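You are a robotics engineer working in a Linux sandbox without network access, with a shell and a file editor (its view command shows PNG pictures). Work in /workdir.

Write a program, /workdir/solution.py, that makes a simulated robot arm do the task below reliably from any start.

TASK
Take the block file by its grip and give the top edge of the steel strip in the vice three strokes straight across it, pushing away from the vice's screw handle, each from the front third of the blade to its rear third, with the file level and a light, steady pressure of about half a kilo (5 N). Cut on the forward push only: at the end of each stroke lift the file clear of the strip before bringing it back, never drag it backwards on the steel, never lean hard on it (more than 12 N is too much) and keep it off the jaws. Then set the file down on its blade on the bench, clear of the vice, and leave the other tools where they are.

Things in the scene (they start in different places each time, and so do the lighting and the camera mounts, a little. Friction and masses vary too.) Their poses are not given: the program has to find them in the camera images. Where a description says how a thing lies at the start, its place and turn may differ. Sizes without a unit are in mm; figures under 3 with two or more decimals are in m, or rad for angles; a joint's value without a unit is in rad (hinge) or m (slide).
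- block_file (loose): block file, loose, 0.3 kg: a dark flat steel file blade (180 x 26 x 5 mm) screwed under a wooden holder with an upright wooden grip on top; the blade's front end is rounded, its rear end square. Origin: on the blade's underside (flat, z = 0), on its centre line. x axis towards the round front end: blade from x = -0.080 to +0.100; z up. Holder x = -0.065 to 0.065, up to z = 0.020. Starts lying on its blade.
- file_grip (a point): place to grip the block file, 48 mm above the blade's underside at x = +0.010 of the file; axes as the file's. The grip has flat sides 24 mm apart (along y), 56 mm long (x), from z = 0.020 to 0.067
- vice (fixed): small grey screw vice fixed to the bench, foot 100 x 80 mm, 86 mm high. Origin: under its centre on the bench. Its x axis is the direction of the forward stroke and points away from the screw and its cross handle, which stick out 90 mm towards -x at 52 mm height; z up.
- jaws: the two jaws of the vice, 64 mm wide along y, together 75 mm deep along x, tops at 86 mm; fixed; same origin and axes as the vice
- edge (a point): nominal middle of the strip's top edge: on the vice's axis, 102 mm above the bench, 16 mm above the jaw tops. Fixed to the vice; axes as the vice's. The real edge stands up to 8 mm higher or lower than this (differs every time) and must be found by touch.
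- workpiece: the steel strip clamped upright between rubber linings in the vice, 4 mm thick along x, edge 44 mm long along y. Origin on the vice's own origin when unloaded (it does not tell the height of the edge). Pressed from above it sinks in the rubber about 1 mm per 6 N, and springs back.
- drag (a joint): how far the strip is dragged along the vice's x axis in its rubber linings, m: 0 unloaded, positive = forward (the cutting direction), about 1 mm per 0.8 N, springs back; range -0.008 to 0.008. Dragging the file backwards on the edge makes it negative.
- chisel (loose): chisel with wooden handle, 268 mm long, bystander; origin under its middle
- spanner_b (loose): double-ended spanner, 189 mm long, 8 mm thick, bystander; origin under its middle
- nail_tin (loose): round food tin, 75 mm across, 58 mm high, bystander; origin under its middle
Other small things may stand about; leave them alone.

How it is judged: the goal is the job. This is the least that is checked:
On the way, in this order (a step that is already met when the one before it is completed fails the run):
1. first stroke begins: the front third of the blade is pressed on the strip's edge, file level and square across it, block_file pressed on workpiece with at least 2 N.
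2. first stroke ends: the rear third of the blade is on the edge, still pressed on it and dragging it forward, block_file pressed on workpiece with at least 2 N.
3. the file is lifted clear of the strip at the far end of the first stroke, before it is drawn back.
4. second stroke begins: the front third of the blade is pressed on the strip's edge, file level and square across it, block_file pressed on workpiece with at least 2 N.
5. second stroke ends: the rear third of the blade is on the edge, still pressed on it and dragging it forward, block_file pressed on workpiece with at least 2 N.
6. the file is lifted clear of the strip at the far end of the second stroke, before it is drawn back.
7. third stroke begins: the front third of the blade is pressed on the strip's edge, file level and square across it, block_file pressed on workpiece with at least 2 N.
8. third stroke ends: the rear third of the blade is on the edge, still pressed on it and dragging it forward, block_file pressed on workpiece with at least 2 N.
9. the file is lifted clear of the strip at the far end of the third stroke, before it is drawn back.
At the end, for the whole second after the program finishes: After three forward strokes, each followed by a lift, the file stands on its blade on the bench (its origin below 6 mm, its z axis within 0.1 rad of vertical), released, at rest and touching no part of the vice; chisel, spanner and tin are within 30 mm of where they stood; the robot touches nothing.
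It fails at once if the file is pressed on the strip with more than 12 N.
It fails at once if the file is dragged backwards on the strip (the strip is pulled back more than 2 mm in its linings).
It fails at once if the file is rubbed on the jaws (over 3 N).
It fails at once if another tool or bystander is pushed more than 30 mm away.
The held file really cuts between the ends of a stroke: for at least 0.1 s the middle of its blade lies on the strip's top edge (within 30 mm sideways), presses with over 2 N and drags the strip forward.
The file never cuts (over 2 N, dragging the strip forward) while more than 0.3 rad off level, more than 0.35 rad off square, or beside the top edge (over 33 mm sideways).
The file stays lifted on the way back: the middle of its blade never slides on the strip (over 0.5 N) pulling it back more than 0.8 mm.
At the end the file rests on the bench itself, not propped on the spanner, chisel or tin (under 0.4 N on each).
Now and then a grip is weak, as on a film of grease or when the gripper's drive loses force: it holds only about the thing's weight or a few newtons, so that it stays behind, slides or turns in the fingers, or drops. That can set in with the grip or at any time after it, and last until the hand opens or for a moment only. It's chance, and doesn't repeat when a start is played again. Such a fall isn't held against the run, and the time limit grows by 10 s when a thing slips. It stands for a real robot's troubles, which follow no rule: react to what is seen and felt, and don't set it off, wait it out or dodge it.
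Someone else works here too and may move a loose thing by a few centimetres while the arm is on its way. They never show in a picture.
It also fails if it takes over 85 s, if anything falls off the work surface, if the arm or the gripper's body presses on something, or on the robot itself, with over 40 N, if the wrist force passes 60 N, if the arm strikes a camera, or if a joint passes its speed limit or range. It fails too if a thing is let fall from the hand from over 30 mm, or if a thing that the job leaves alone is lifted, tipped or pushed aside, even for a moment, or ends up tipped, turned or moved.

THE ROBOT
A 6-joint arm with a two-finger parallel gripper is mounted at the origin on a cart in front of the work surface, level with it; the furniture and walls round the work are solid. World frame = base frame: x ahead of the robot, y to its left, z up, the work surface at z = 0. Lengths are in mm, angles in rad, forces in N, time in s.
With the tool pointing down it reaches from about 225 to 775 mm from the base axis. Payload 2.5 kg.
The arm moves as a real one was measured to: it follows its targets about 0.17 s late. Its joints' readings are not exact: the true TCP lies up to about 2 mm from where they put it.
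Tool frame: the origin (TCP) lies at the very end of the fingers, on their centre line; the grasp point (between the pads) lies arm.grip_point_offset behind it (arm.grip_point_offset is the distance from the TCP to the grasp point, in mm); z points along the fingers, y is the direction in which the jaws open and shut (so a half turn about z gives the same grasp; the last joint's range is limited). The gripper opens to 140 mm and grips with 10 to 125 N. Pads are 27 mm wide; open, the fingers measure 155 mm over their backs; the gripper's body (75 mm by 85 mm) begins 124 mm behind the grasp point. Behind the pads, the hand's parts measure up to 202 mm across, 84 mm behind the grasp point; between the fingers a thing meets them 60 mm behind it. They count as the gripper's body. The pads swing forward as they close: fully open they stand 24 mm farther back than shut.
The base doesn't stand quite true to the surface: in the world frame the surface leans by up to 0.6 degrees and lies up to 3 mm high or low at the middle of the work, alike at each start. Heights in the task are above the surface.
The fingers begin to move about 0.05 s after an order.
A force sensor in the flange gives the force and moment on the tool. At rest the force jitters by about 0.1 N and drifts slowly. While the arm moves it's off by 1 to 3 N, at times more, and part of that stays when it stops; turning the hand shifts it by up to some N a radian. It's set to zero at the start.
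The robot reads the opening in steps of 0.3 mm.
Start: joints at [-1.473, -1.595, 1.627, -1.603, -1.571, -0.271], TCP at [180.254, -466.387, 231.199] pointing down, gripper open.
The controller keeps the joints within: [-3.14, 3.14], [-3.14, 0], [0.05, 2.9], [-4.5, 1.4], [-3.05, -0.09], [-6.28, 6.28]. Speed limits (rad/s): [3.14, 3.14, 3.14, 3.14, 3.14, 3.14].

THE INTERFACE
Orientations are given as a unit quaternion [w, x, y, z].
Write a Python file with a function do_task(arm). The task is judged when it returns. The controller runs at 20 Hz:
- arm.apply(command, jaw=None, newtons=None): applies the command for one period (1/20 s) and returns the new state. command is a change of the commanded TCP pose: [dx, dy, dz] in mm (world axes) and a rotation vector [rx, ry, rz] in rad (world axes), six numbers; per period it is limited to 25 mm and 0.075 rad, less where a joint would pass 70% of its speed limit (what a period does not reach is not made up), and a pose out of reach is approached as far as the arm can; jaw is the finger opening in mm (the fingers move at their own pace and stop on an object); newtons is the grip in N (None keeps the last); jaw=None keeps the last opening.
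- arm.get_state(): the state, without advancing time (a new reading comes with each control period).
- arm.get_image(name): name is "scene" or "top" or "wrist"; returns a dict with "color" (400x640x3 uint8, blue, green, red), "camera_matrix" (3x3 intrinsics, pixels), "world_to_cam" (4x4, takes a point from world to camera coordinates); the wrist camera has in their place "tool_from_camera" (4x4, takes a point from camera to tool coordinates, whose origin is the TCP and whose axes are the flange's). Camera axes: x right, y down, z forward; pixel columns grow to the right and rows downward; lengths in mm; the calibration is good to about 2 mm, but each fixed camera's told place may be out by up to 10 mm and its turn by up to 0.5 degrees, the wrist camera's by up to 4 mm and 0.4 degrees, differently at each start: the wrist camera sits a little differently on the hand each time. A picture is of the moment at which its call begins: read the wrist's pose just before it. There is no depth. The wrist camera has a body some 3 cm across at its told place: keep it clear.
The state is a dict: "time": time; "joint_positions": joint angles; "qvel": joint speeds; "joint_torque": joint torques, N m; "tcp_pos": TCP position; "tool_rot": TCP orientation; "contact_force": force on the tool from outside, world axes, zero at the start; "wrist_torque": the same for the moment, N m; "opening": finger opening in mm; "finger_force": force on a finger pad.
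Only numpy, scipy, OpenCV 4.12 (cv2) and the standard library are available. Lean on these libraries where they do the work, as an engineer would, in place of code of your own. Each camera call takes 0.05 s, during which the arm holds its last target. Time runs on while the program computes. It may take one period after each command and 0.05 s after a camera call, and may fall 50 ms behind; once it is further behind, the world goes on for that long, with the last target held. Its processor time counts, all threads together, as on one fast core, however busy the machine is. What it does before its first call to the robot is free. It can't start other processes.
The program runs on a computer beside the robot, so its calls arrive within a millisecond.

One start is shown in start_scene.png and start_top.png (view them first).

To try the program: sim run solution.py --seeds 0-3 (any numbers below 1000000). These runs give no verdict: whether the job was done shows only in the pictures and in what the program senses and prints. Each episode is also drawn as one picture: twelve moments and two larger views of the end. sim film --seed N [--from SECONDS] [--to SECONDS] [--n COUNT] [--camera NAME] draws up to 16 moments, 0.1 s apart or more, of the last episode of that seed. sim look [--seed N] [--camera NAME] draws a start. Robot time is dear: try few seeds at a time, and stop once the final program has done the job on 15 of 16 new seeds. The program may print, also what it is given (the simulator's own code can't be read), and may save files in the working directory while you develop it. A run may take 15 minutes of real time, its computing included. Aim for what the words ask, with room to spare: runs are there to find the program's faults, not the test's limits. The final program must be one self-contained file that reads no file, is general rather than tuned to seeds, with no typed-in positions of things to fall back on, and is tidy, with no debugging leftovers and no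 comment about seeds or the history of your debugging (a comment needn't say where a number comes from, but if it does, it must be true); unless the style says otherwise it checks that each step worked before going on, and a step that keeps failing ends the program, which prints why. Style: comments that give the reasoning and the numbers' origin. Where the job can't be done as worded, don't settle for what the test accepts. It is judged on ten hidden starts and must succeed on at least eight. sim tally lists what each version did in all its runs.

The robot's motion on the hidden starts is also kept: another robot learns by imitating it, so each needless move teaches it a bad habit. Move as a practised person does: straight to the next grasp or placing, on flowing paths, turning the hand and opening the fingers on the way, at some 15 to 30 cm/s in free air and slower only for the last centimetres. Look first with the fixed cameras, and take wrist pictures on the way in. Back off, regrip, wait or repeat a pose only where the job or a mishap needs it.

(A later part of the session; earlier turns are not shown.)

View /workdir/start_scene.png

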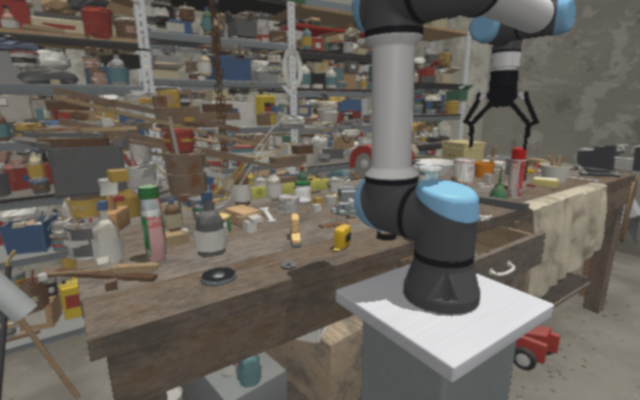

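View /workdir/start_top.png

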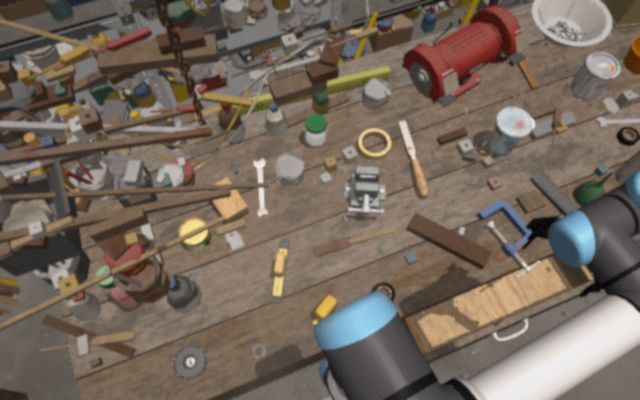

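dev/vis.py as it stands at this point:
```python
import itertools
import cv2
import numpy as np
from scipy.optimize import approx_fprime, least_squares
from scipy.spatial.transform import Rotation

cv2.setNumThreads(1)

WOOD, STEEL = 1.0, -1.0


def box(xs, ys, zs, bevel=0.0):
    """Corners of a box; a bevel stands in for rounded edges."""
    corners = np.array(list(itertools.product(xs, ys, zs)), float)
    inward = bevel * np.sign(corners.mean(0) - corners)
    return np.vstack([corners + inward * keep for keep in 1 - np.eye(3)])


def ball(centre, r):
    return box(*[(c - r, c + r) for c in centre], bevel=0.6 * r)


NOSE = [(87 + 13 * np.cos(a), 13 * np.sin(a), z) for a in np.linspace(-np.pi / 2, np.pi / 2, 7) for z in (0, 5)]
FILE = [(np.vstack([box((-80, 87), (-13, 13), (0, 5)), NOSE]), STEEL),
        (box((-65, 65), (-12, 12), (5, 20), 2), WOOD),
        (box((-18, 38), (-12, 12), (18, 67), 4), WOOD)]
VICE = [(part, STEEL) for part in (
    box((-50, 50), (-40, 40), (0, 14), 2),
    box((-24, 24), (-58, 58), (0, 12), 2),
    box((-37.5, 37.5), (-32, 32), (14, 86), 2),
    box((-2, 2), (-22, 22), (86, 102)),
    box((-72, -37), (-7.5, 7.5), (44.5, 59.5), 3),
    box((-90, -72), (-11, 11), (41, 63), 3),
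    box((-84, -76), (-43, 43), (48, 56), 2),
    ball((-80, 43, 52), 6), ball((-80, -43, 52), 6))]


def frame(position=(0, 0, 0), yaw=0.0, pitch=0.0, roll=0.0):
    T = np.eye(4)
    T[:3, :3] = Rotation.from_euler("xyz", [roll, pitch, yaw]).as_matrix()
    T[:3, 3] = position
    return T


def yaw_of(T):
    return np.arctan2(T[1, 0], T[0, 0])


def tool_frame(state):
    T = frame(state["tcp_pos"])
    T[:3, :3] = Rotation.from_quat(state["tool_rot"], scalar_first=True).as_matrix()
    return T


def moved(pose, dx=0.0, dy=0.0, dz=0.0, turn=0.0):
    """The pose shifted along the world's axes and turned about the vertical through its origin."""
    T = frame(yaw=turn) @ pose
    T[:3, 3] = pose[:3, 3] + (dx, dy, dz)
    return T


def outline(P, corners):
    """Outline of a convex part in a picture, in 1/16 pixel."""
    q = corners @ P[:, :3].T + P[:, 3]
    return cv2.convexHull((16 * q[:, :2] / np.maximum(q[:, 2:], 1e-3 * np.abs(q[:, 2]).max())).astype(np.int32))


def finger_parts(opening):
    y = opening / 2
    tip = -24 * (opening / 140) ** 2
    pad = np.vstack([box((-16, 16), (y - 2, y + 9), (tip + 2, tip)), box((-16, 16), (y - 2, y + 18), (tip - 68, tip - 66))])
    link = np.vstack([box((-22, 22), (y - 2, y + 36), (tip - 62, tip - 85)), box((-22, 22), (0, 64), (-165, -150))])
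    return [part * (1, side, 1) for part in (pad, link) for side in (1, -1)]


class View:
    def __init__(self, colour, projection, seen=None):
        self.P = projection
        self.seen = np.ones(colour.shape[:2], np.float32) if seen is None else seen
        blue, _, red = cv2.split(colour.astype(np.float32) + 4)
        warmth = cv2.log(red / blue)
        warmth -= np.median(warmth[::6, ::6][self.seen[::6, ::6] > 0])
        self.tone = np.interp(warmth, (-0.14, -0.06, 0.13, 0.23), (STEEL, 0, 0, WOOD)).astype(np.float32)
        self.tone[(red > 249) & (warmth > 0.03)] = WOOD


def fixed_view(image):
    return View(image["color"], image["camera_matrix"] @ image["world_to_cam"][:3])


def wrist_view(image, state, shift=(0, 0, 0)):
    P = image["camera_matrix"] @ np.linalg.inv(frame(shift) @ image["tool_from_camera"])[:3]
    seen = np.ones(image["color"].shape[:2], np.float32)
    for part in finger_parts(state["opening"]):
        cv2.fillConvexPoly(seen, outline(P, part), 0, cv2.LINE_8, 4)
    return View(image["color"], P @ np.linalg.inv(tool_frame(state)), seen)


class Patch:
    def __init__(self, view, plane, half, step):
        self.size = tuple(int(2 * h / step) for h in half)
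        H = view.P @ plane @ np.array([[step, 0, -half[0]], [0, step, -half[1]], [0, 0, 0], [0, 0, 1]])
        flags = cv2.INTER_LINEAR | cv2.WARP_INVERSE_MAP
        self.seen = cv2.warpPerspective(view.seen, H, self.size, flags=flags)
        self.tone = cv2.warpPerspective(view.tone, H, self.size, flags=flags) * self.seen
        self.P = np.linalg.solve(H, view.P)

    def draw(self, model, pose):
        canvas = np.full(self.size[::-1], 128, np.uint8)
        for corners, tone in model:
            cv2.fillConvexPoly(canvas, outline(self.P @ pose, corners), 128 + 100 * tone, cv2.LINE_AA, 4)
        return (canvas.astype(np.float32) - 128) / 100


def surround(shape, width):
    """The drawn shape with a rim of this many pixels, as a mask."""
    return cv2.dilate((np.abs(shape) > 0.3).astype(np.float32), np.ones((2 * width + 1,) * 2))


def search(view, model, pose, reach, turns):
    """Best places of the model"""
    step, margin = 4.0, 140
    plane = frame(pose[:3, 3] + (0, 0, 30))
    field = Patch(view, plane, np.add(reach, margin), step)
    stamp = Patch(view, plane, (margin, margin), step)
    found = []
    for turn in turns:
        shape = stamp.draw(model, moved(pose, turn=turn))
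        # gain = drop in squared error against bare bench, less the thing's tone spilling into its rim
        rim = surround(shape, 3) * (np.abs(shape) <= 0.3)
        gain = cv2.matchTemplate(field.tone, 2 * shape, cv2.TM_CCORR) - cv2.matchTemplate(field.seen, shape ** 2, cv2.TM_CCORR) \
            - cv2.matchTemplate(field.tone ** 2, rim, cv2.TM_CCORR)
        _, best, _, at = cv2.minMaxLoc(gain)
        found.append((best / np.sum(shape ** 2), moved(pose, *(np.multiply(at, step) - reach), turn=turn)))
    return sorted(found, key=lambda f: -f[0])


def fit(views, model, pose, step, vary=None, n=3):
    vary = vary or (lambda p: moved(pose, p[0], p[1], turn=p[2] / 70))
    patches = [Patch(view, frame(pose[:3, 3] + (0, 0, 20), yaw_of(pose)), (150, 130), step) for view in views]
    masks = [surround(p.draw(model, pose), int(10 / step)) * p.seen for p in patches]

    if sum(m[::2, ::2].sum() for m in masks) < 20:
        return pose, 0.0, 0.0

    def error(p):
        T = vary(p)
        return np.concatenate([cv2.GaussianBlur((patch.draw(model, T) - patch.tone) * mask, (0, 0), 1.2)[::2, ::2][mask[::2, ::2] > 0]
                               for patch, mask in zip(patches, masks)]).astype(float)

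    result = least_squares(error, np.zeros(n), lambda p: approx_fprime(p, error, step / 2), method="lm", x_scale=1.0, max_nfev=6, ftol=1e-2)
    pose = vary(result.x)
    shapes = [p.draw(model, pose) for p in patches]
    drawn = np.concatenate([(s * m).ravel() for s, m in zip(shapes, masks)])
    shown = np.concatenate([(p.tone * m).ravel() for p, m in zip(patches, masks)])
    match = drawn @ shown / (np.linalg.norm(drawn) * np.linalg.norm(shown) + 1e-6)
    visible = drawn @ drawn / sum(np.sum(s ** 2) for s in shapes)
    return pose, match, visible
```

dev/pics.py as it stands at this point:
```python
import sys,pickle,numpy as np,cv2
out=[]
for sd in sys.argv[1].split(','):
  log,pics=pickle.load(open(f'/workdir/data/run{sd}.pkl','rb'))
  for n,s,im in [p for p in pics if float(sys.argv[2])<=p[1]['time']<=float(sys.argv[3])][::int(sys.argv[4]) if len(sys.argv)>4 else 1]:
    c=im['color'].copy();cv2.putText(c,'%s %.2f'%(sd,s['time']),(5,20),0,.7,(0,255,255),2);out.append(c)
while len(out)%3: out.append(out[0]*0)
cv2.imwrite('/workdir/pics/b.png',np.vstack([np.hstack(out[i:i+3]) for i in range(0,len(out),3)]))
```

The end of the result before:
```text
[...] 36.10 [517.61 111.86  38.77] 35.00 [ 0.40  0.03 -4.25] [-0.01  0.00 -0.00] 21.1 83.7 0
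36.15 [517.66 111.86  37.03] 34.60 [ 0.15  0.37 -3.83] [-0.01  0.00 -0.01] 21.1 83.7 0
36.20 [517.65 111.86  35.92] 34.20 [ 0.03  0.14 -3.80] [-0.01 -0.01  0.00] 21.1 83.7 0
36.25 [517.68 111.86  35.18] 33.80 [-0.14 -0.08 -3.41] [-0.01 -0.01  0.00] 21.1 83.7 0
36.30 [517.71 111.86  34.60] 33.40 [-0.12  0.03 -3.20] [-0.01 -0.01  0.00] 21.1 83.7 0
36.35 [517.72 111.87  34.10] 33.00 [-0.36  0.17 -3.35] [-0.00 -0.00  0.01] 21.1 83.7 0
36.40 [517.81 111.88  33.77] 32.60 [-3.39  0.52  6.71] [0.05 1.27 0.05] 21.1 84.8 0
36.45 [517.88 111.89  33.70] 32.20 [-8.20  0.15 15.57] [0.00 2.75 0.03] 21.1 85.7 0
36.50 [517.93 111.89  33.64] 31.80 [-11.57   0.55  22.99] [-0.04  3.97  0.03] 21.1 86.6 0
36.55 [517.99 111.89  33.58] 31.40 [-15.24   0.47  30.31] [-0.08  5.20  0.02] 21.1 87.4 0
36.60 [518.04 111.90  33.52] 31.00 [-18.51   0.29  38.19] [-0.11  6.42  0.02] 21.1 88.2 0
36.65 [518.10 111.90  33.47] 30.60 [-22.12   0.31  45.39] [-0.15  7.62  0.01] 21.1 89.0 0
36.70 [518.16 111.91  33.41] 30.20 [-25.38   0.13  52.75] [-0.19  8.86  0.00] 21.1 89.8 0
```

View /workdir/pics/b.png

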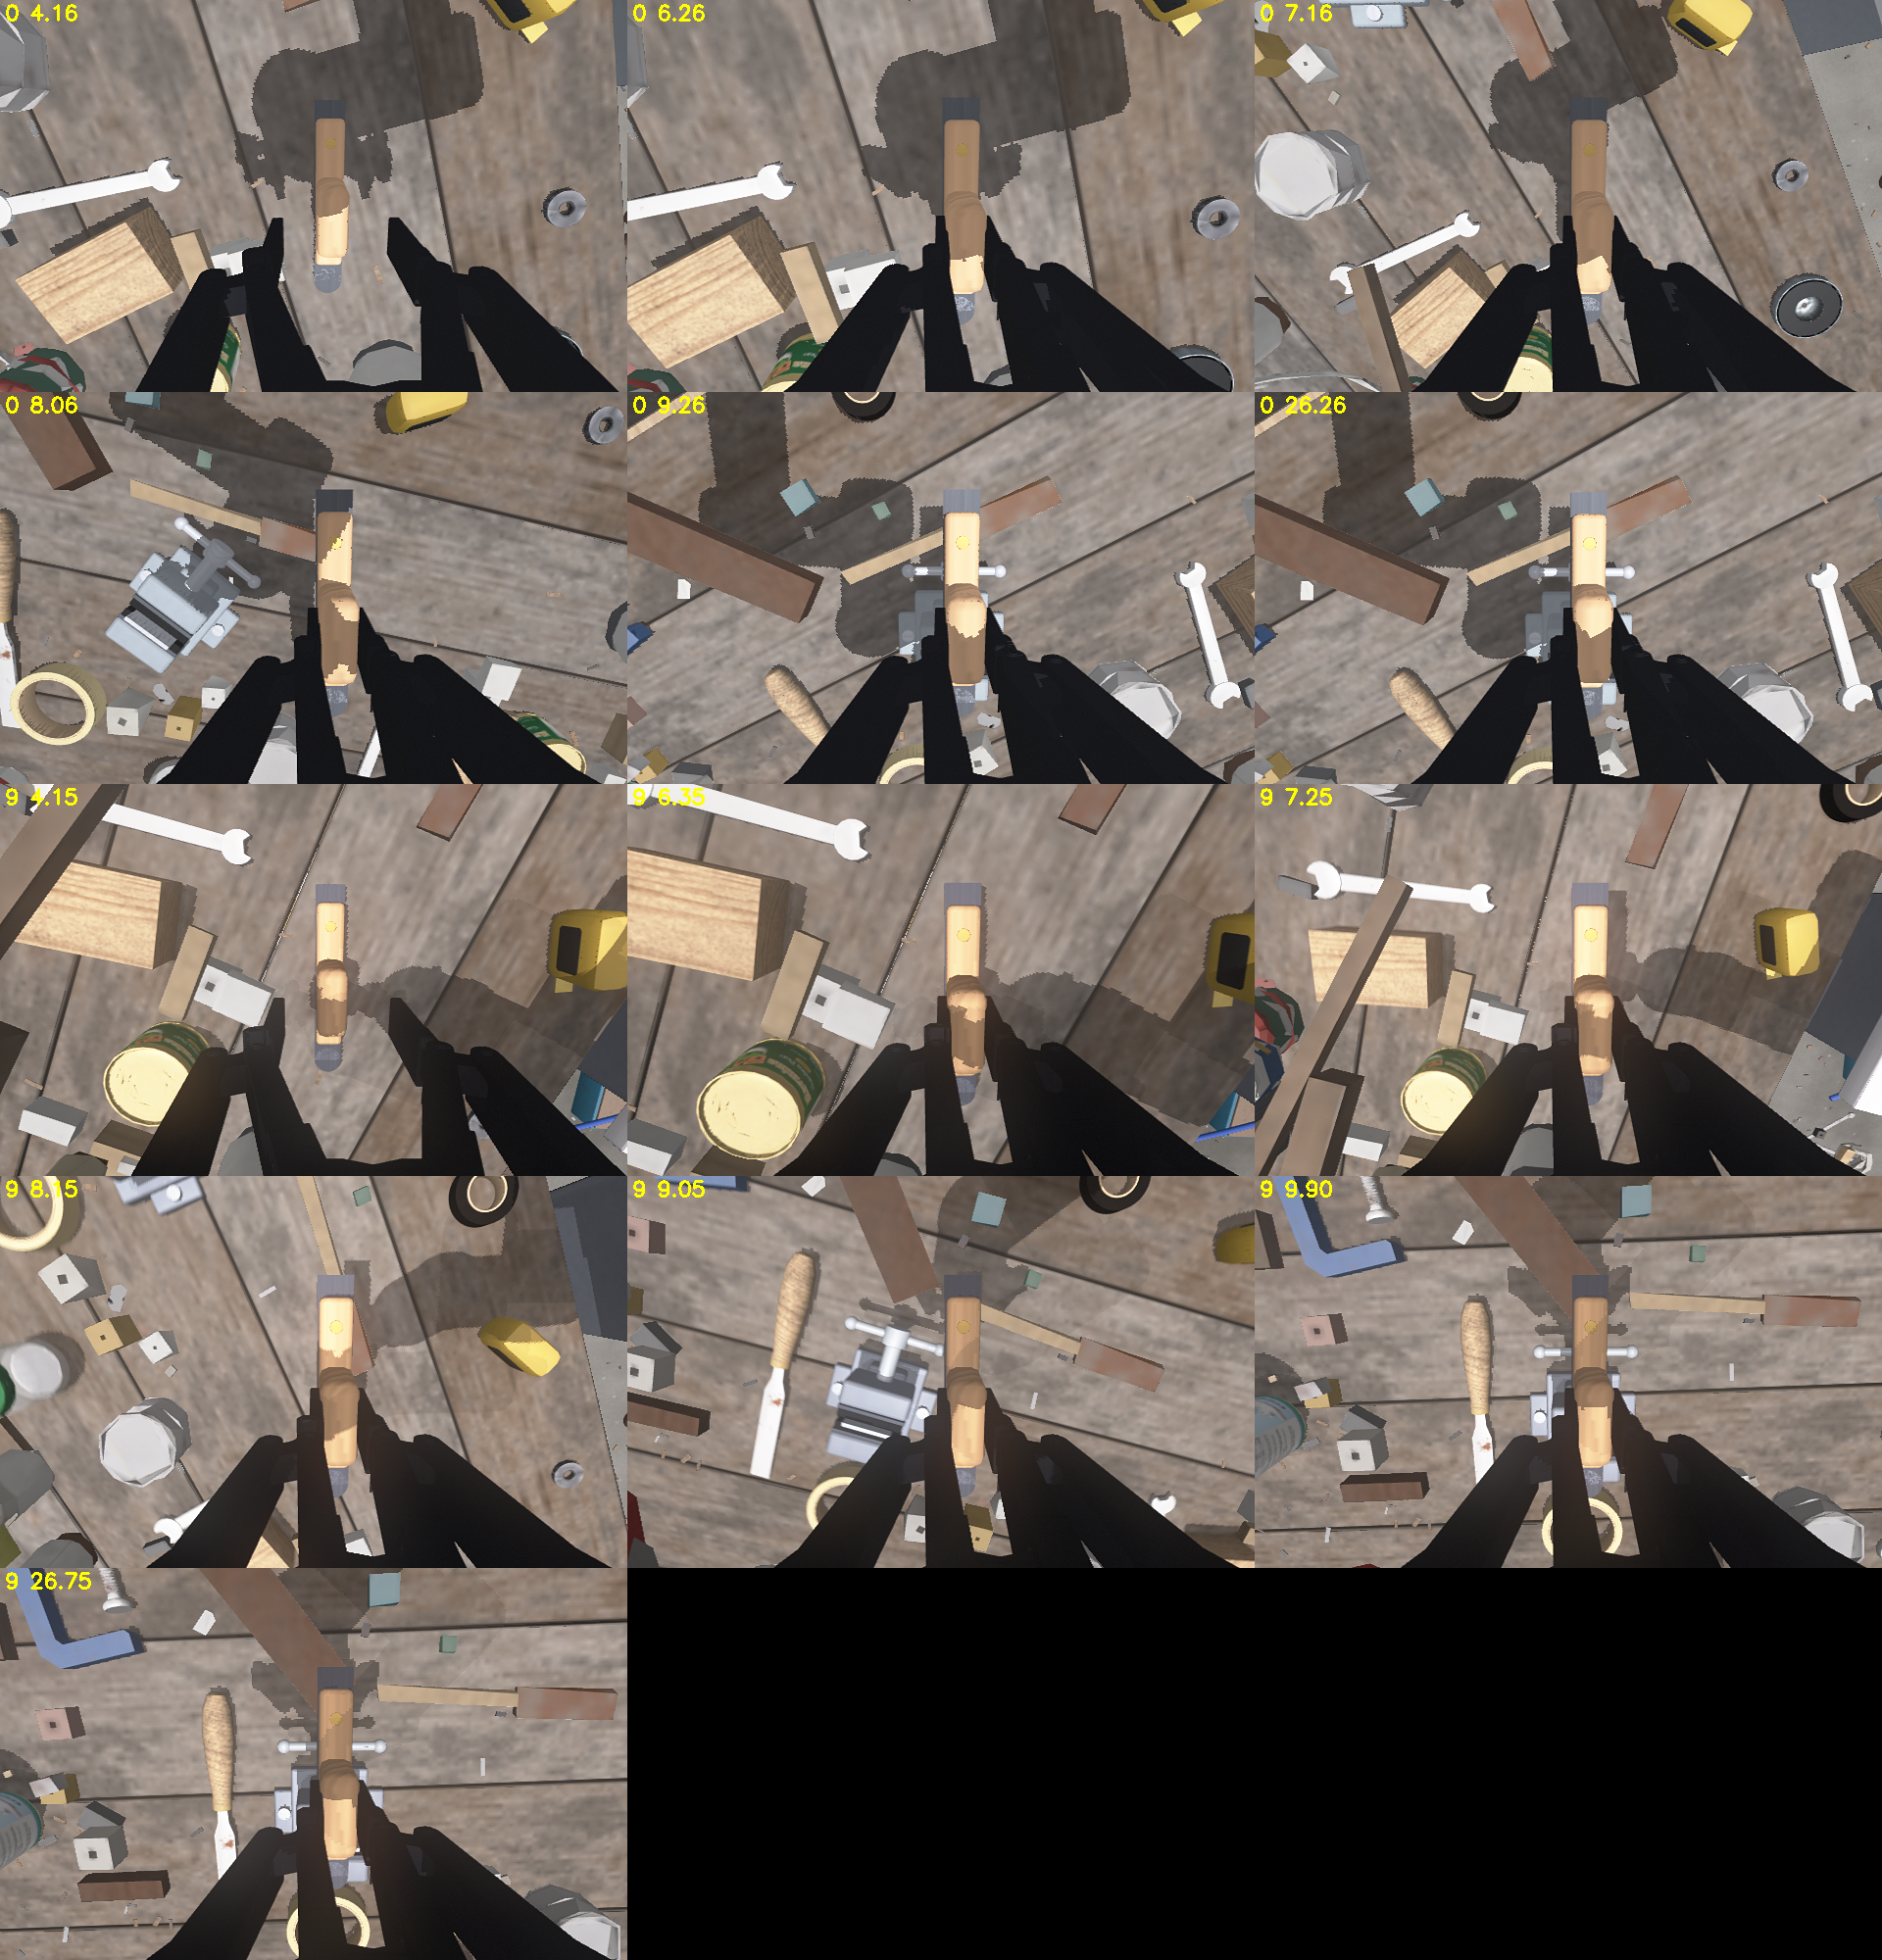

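```bash
cd /workdir; python3 - <<'E'
s=open('dev/vis.py').read()
a=s.index('def finger_parts');b=s.index('class View')
s=s[:a]+'''def finger_parts(opening):
    y = opening / 2
    tip = -24 * (opening / 140) ** 2
    pad = np.vstack([box((-15, 15), (y, y + 8), (tip, tip)), box((-15, 15), (y, y + 12), (tip - 66, tip - 66))])
    link = np.vstack([box((-17, 17), (y + 2, y + 34), (tip - 68, tip - 85)), box((-17, 17), (7, 50), (-165, -165))])
    return [part * (1, side, 1) for part in (pad, link) for side in (1, -1)]


'''+s[b:]
s=s.replace("np.concatenate([cv2.Gauss","np.concatenate([cv2.Gauss")
open('dev/vis.py','w').write(s)
E
cat > dev/t6.py <<'E'
import sys;sys.path.insert(0,'dev')
from vis import *
import pickle,time
np.set_printoptions(precision=1,suppress=True)
def ov(c,v,m,T):
    for k,t in m: cv2.polylines(c,[outline(v.P@T,k)*2+8],True,(0,255,0),1,cv2.LINE_AA,4)
out=[]
for sd in (0,9):
  log,pics=pickle.load(open(f'data/run{sd}.pkl','rb'))
  for j,(n,s,im) in enumerate(pics):
    if n!='wrist': continue
    v=wrist_view(im,s);c=im['color'].copy();c[v.seen==0,2]=160;c=cv2.resize(c,None,fx=2,fy=2)
    if s['opening']<30:
        H=tool_frame(s)@frame(roll=np.pi)@frame(yaw=np.pi)
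        vary=lambda p:H@frame((p[0],p[1],19+p[2]),pitch=p[3]/70)@frame((-10,0,-48))
        t0=time.process_time();T,a,b=fit([v],FILE,vary(np.zeros(4)),1.,vary,4);D=np.linalg.inv(H)@T@frame((10,0,48))
        print(sd,round(s['time'],2),D[:3,3],'%.3f %.2f %.2f %.3f'%(-D[2,0],a,b,time.process_time()-t0));ov(c,v,FILE,T)
    if j in(1,13,15,22): out.append(c[150:,200:1150])
cv2.imwrite('pics/b.png',np.vstack([np.hstack(out[i:i+2]) for i in (0,2,6)]))
E
python3 dev/t6.py
```

View /workdir/pics/b.png

```text
0 5.81 [ 1.2  1.1 13.7] 0.001 0.96 0.83 0.014
0 6.26 [ 0.9  1.  13.5] -0.006 0.96 0.83 0.015
0 6.71 [ 0.9  1.  13.4] -0.008 0.96 0.83 0.011
0 7.16 [ 1.   1.1 13.5] -0.003 0.96 0.83 0.012
0 7.61 [ 1.1  1.3 13.7] -0.001 0.94 0.84 0.011
0 8.06 [ 1.   1.2 13.5] -0.004 0.94 0.85 0.010
0 8.51 [ 1.2  1.8 13.9] -0.001 0.92 0.84 0.010
0 9.26 [ 0.6  1.3 12. ] -0.019 0.89 0.85 0.011
0 19.46 [ 1.   1.4 10.6] -0.049 0.88 0.82 0.010
0 26.26 [ 1.1  1.5 10.7] -0.045 0.88 0.82 0.011
0 32.41 [ 1.   1.5 10.7] -0.046 0.88 0.82 0.011
9 5.9 [ 2.3  2.4 13.5] 0.001 0.96 0.86 0.011
9 6.35 [2.3 2.4 9. ] 0.006 0.97 0.83 0.015
9 6.8 [2.3 2.3 8.7] 0.002 0.96 0.83 0.015
9 7.25 [2.3 2.3 8.8] 0.005 0.96 0.83 0.014
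9 7.7 [2.1 2.2 8.6] 0.001 0.94 0.83 0.014
9 8.15 [2.7 3.  9.4] 0.017 0.92 0.83 0.013
9 8.6 [2.9 2.4 8.5] 0.012 0.95 0.83 0.012
9 9.05 [2.7 2.4 9.1] 0.015 0.91 0.83 0.015
9 9.5 [2.5 2.6 7.2] -0.003 0.84 0.83 0.011
9 9.9 [2.5 2.4 6.9] -0.001 0.83 0.83 0.012
9 20.7 [2.4 2.5 7.5] -0.002 0.83 0.83 0.012
9 26.75 [2.7 2.3 8.4] 0.006 0.83 0.83 0.011
9 32.15 [2.5 2.4 7.9] 0.003 0.83 0.83 0.011
```

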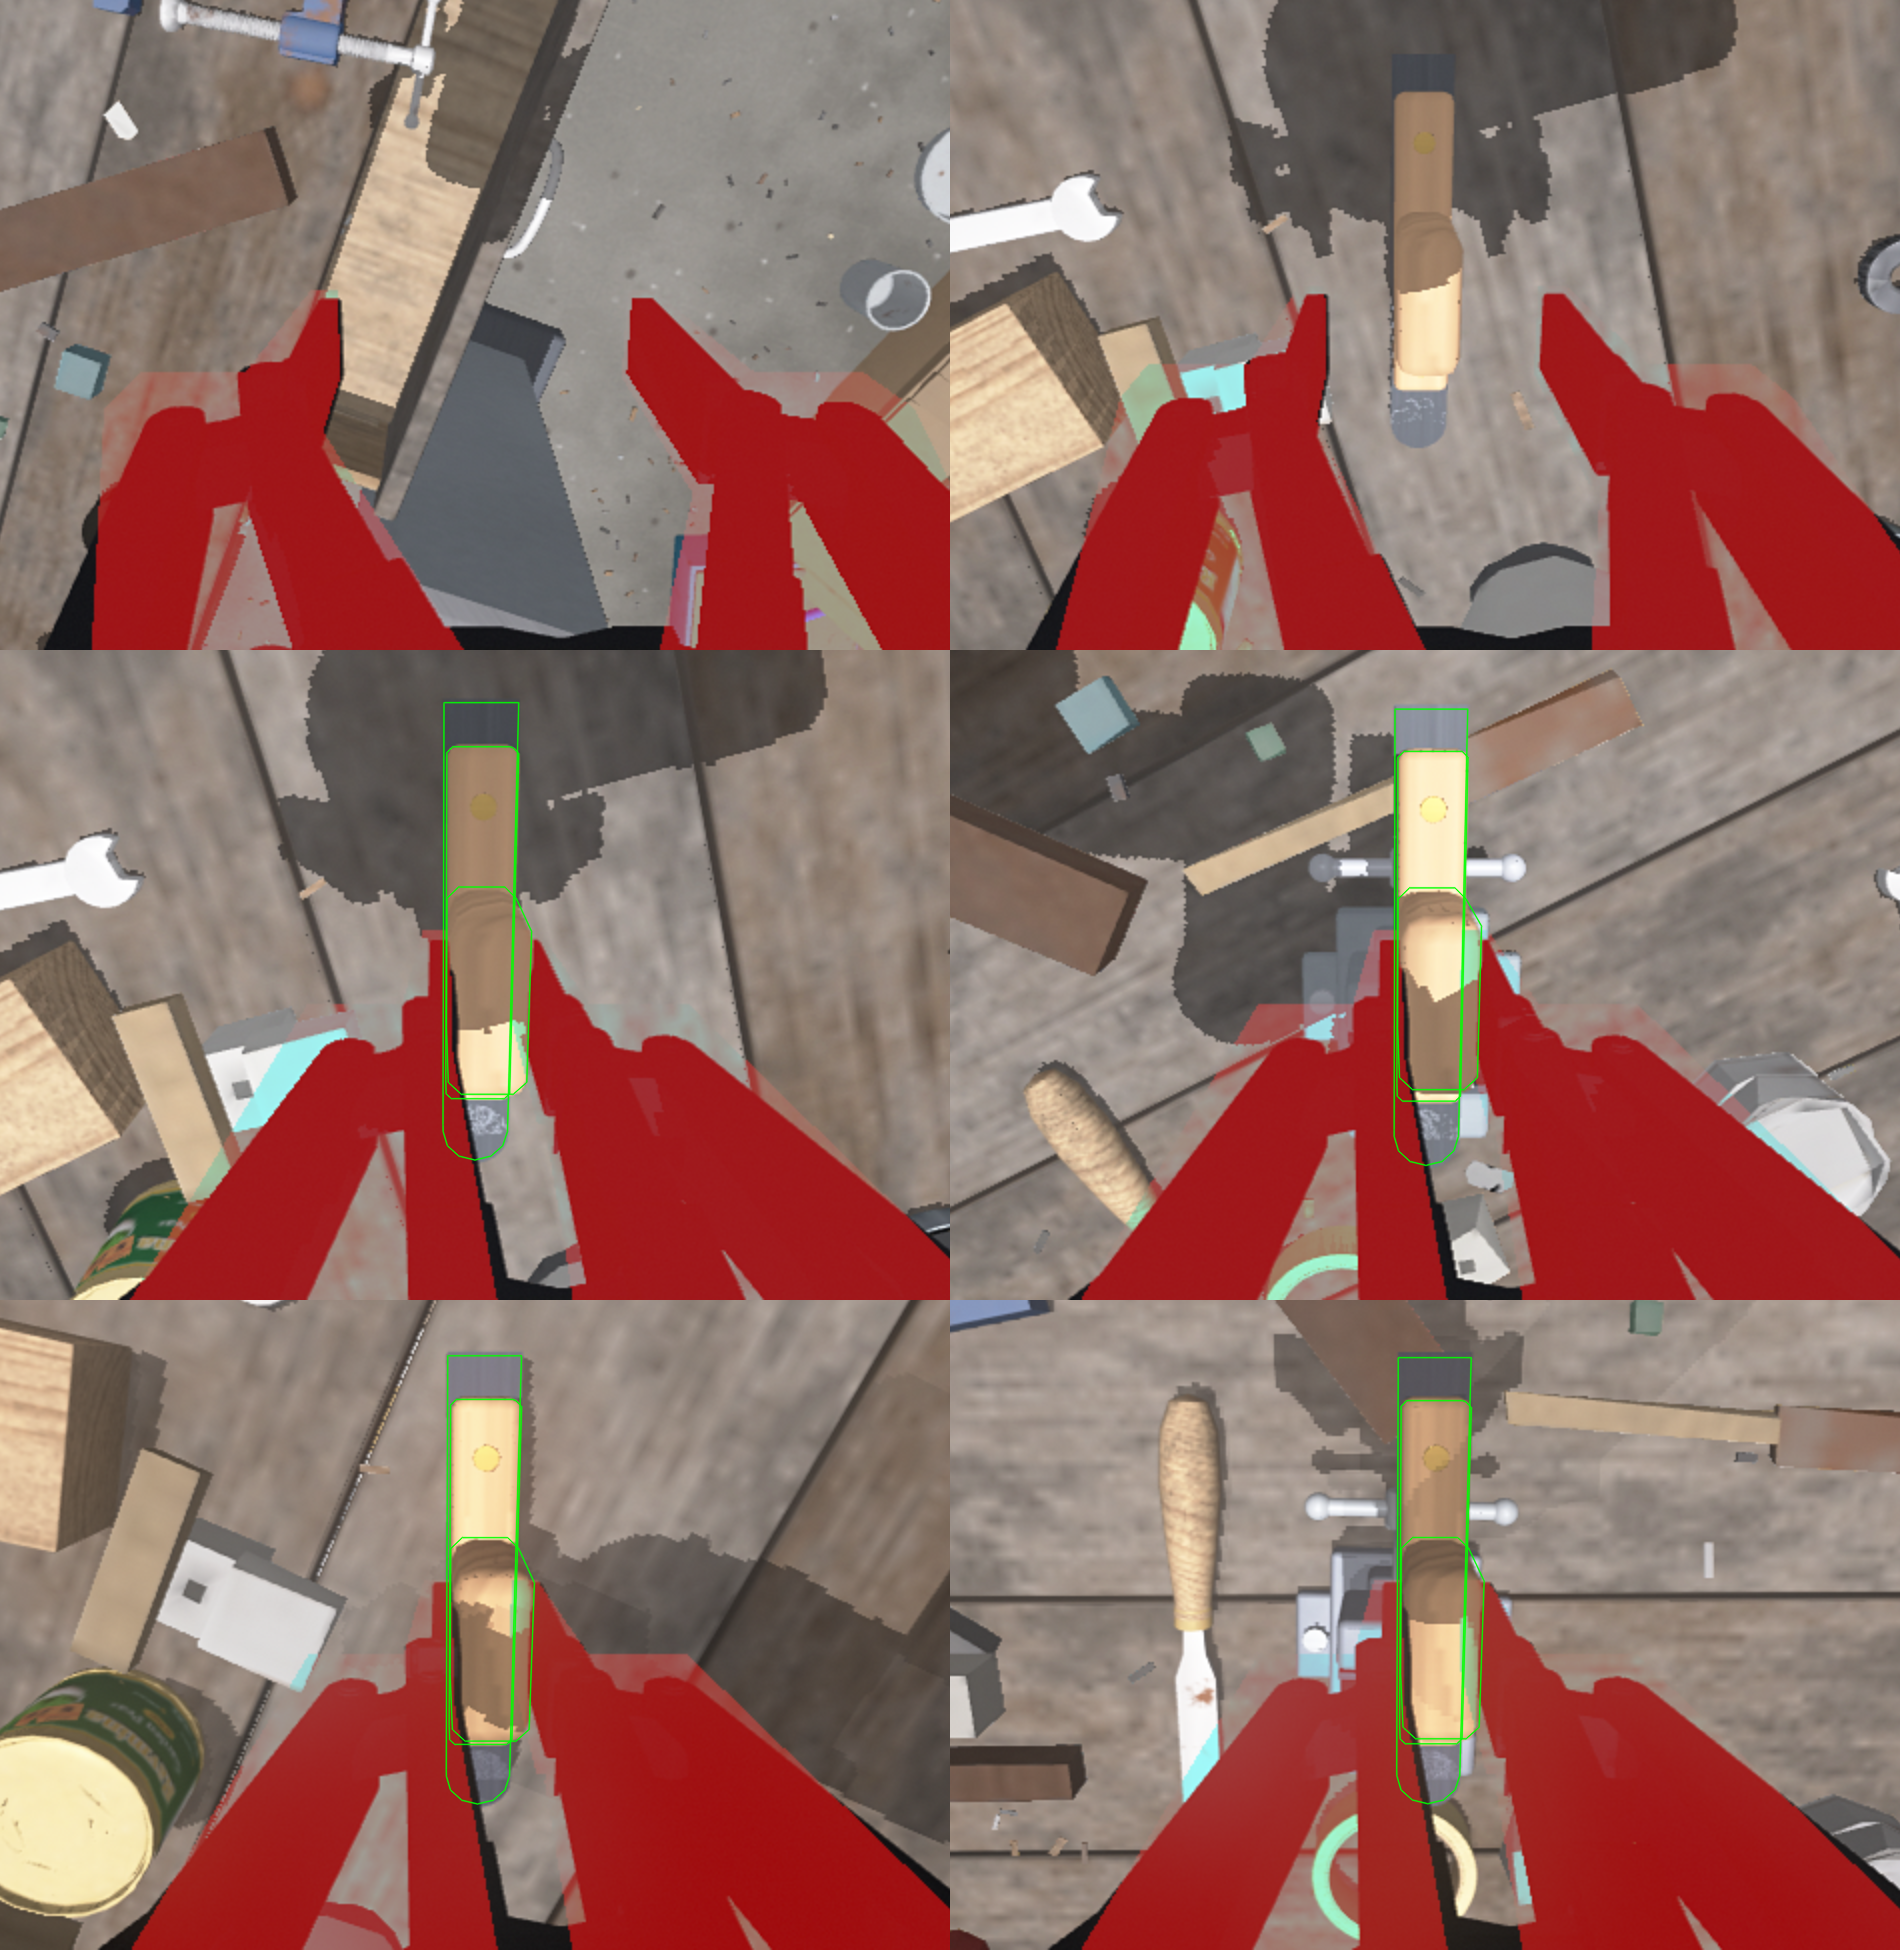

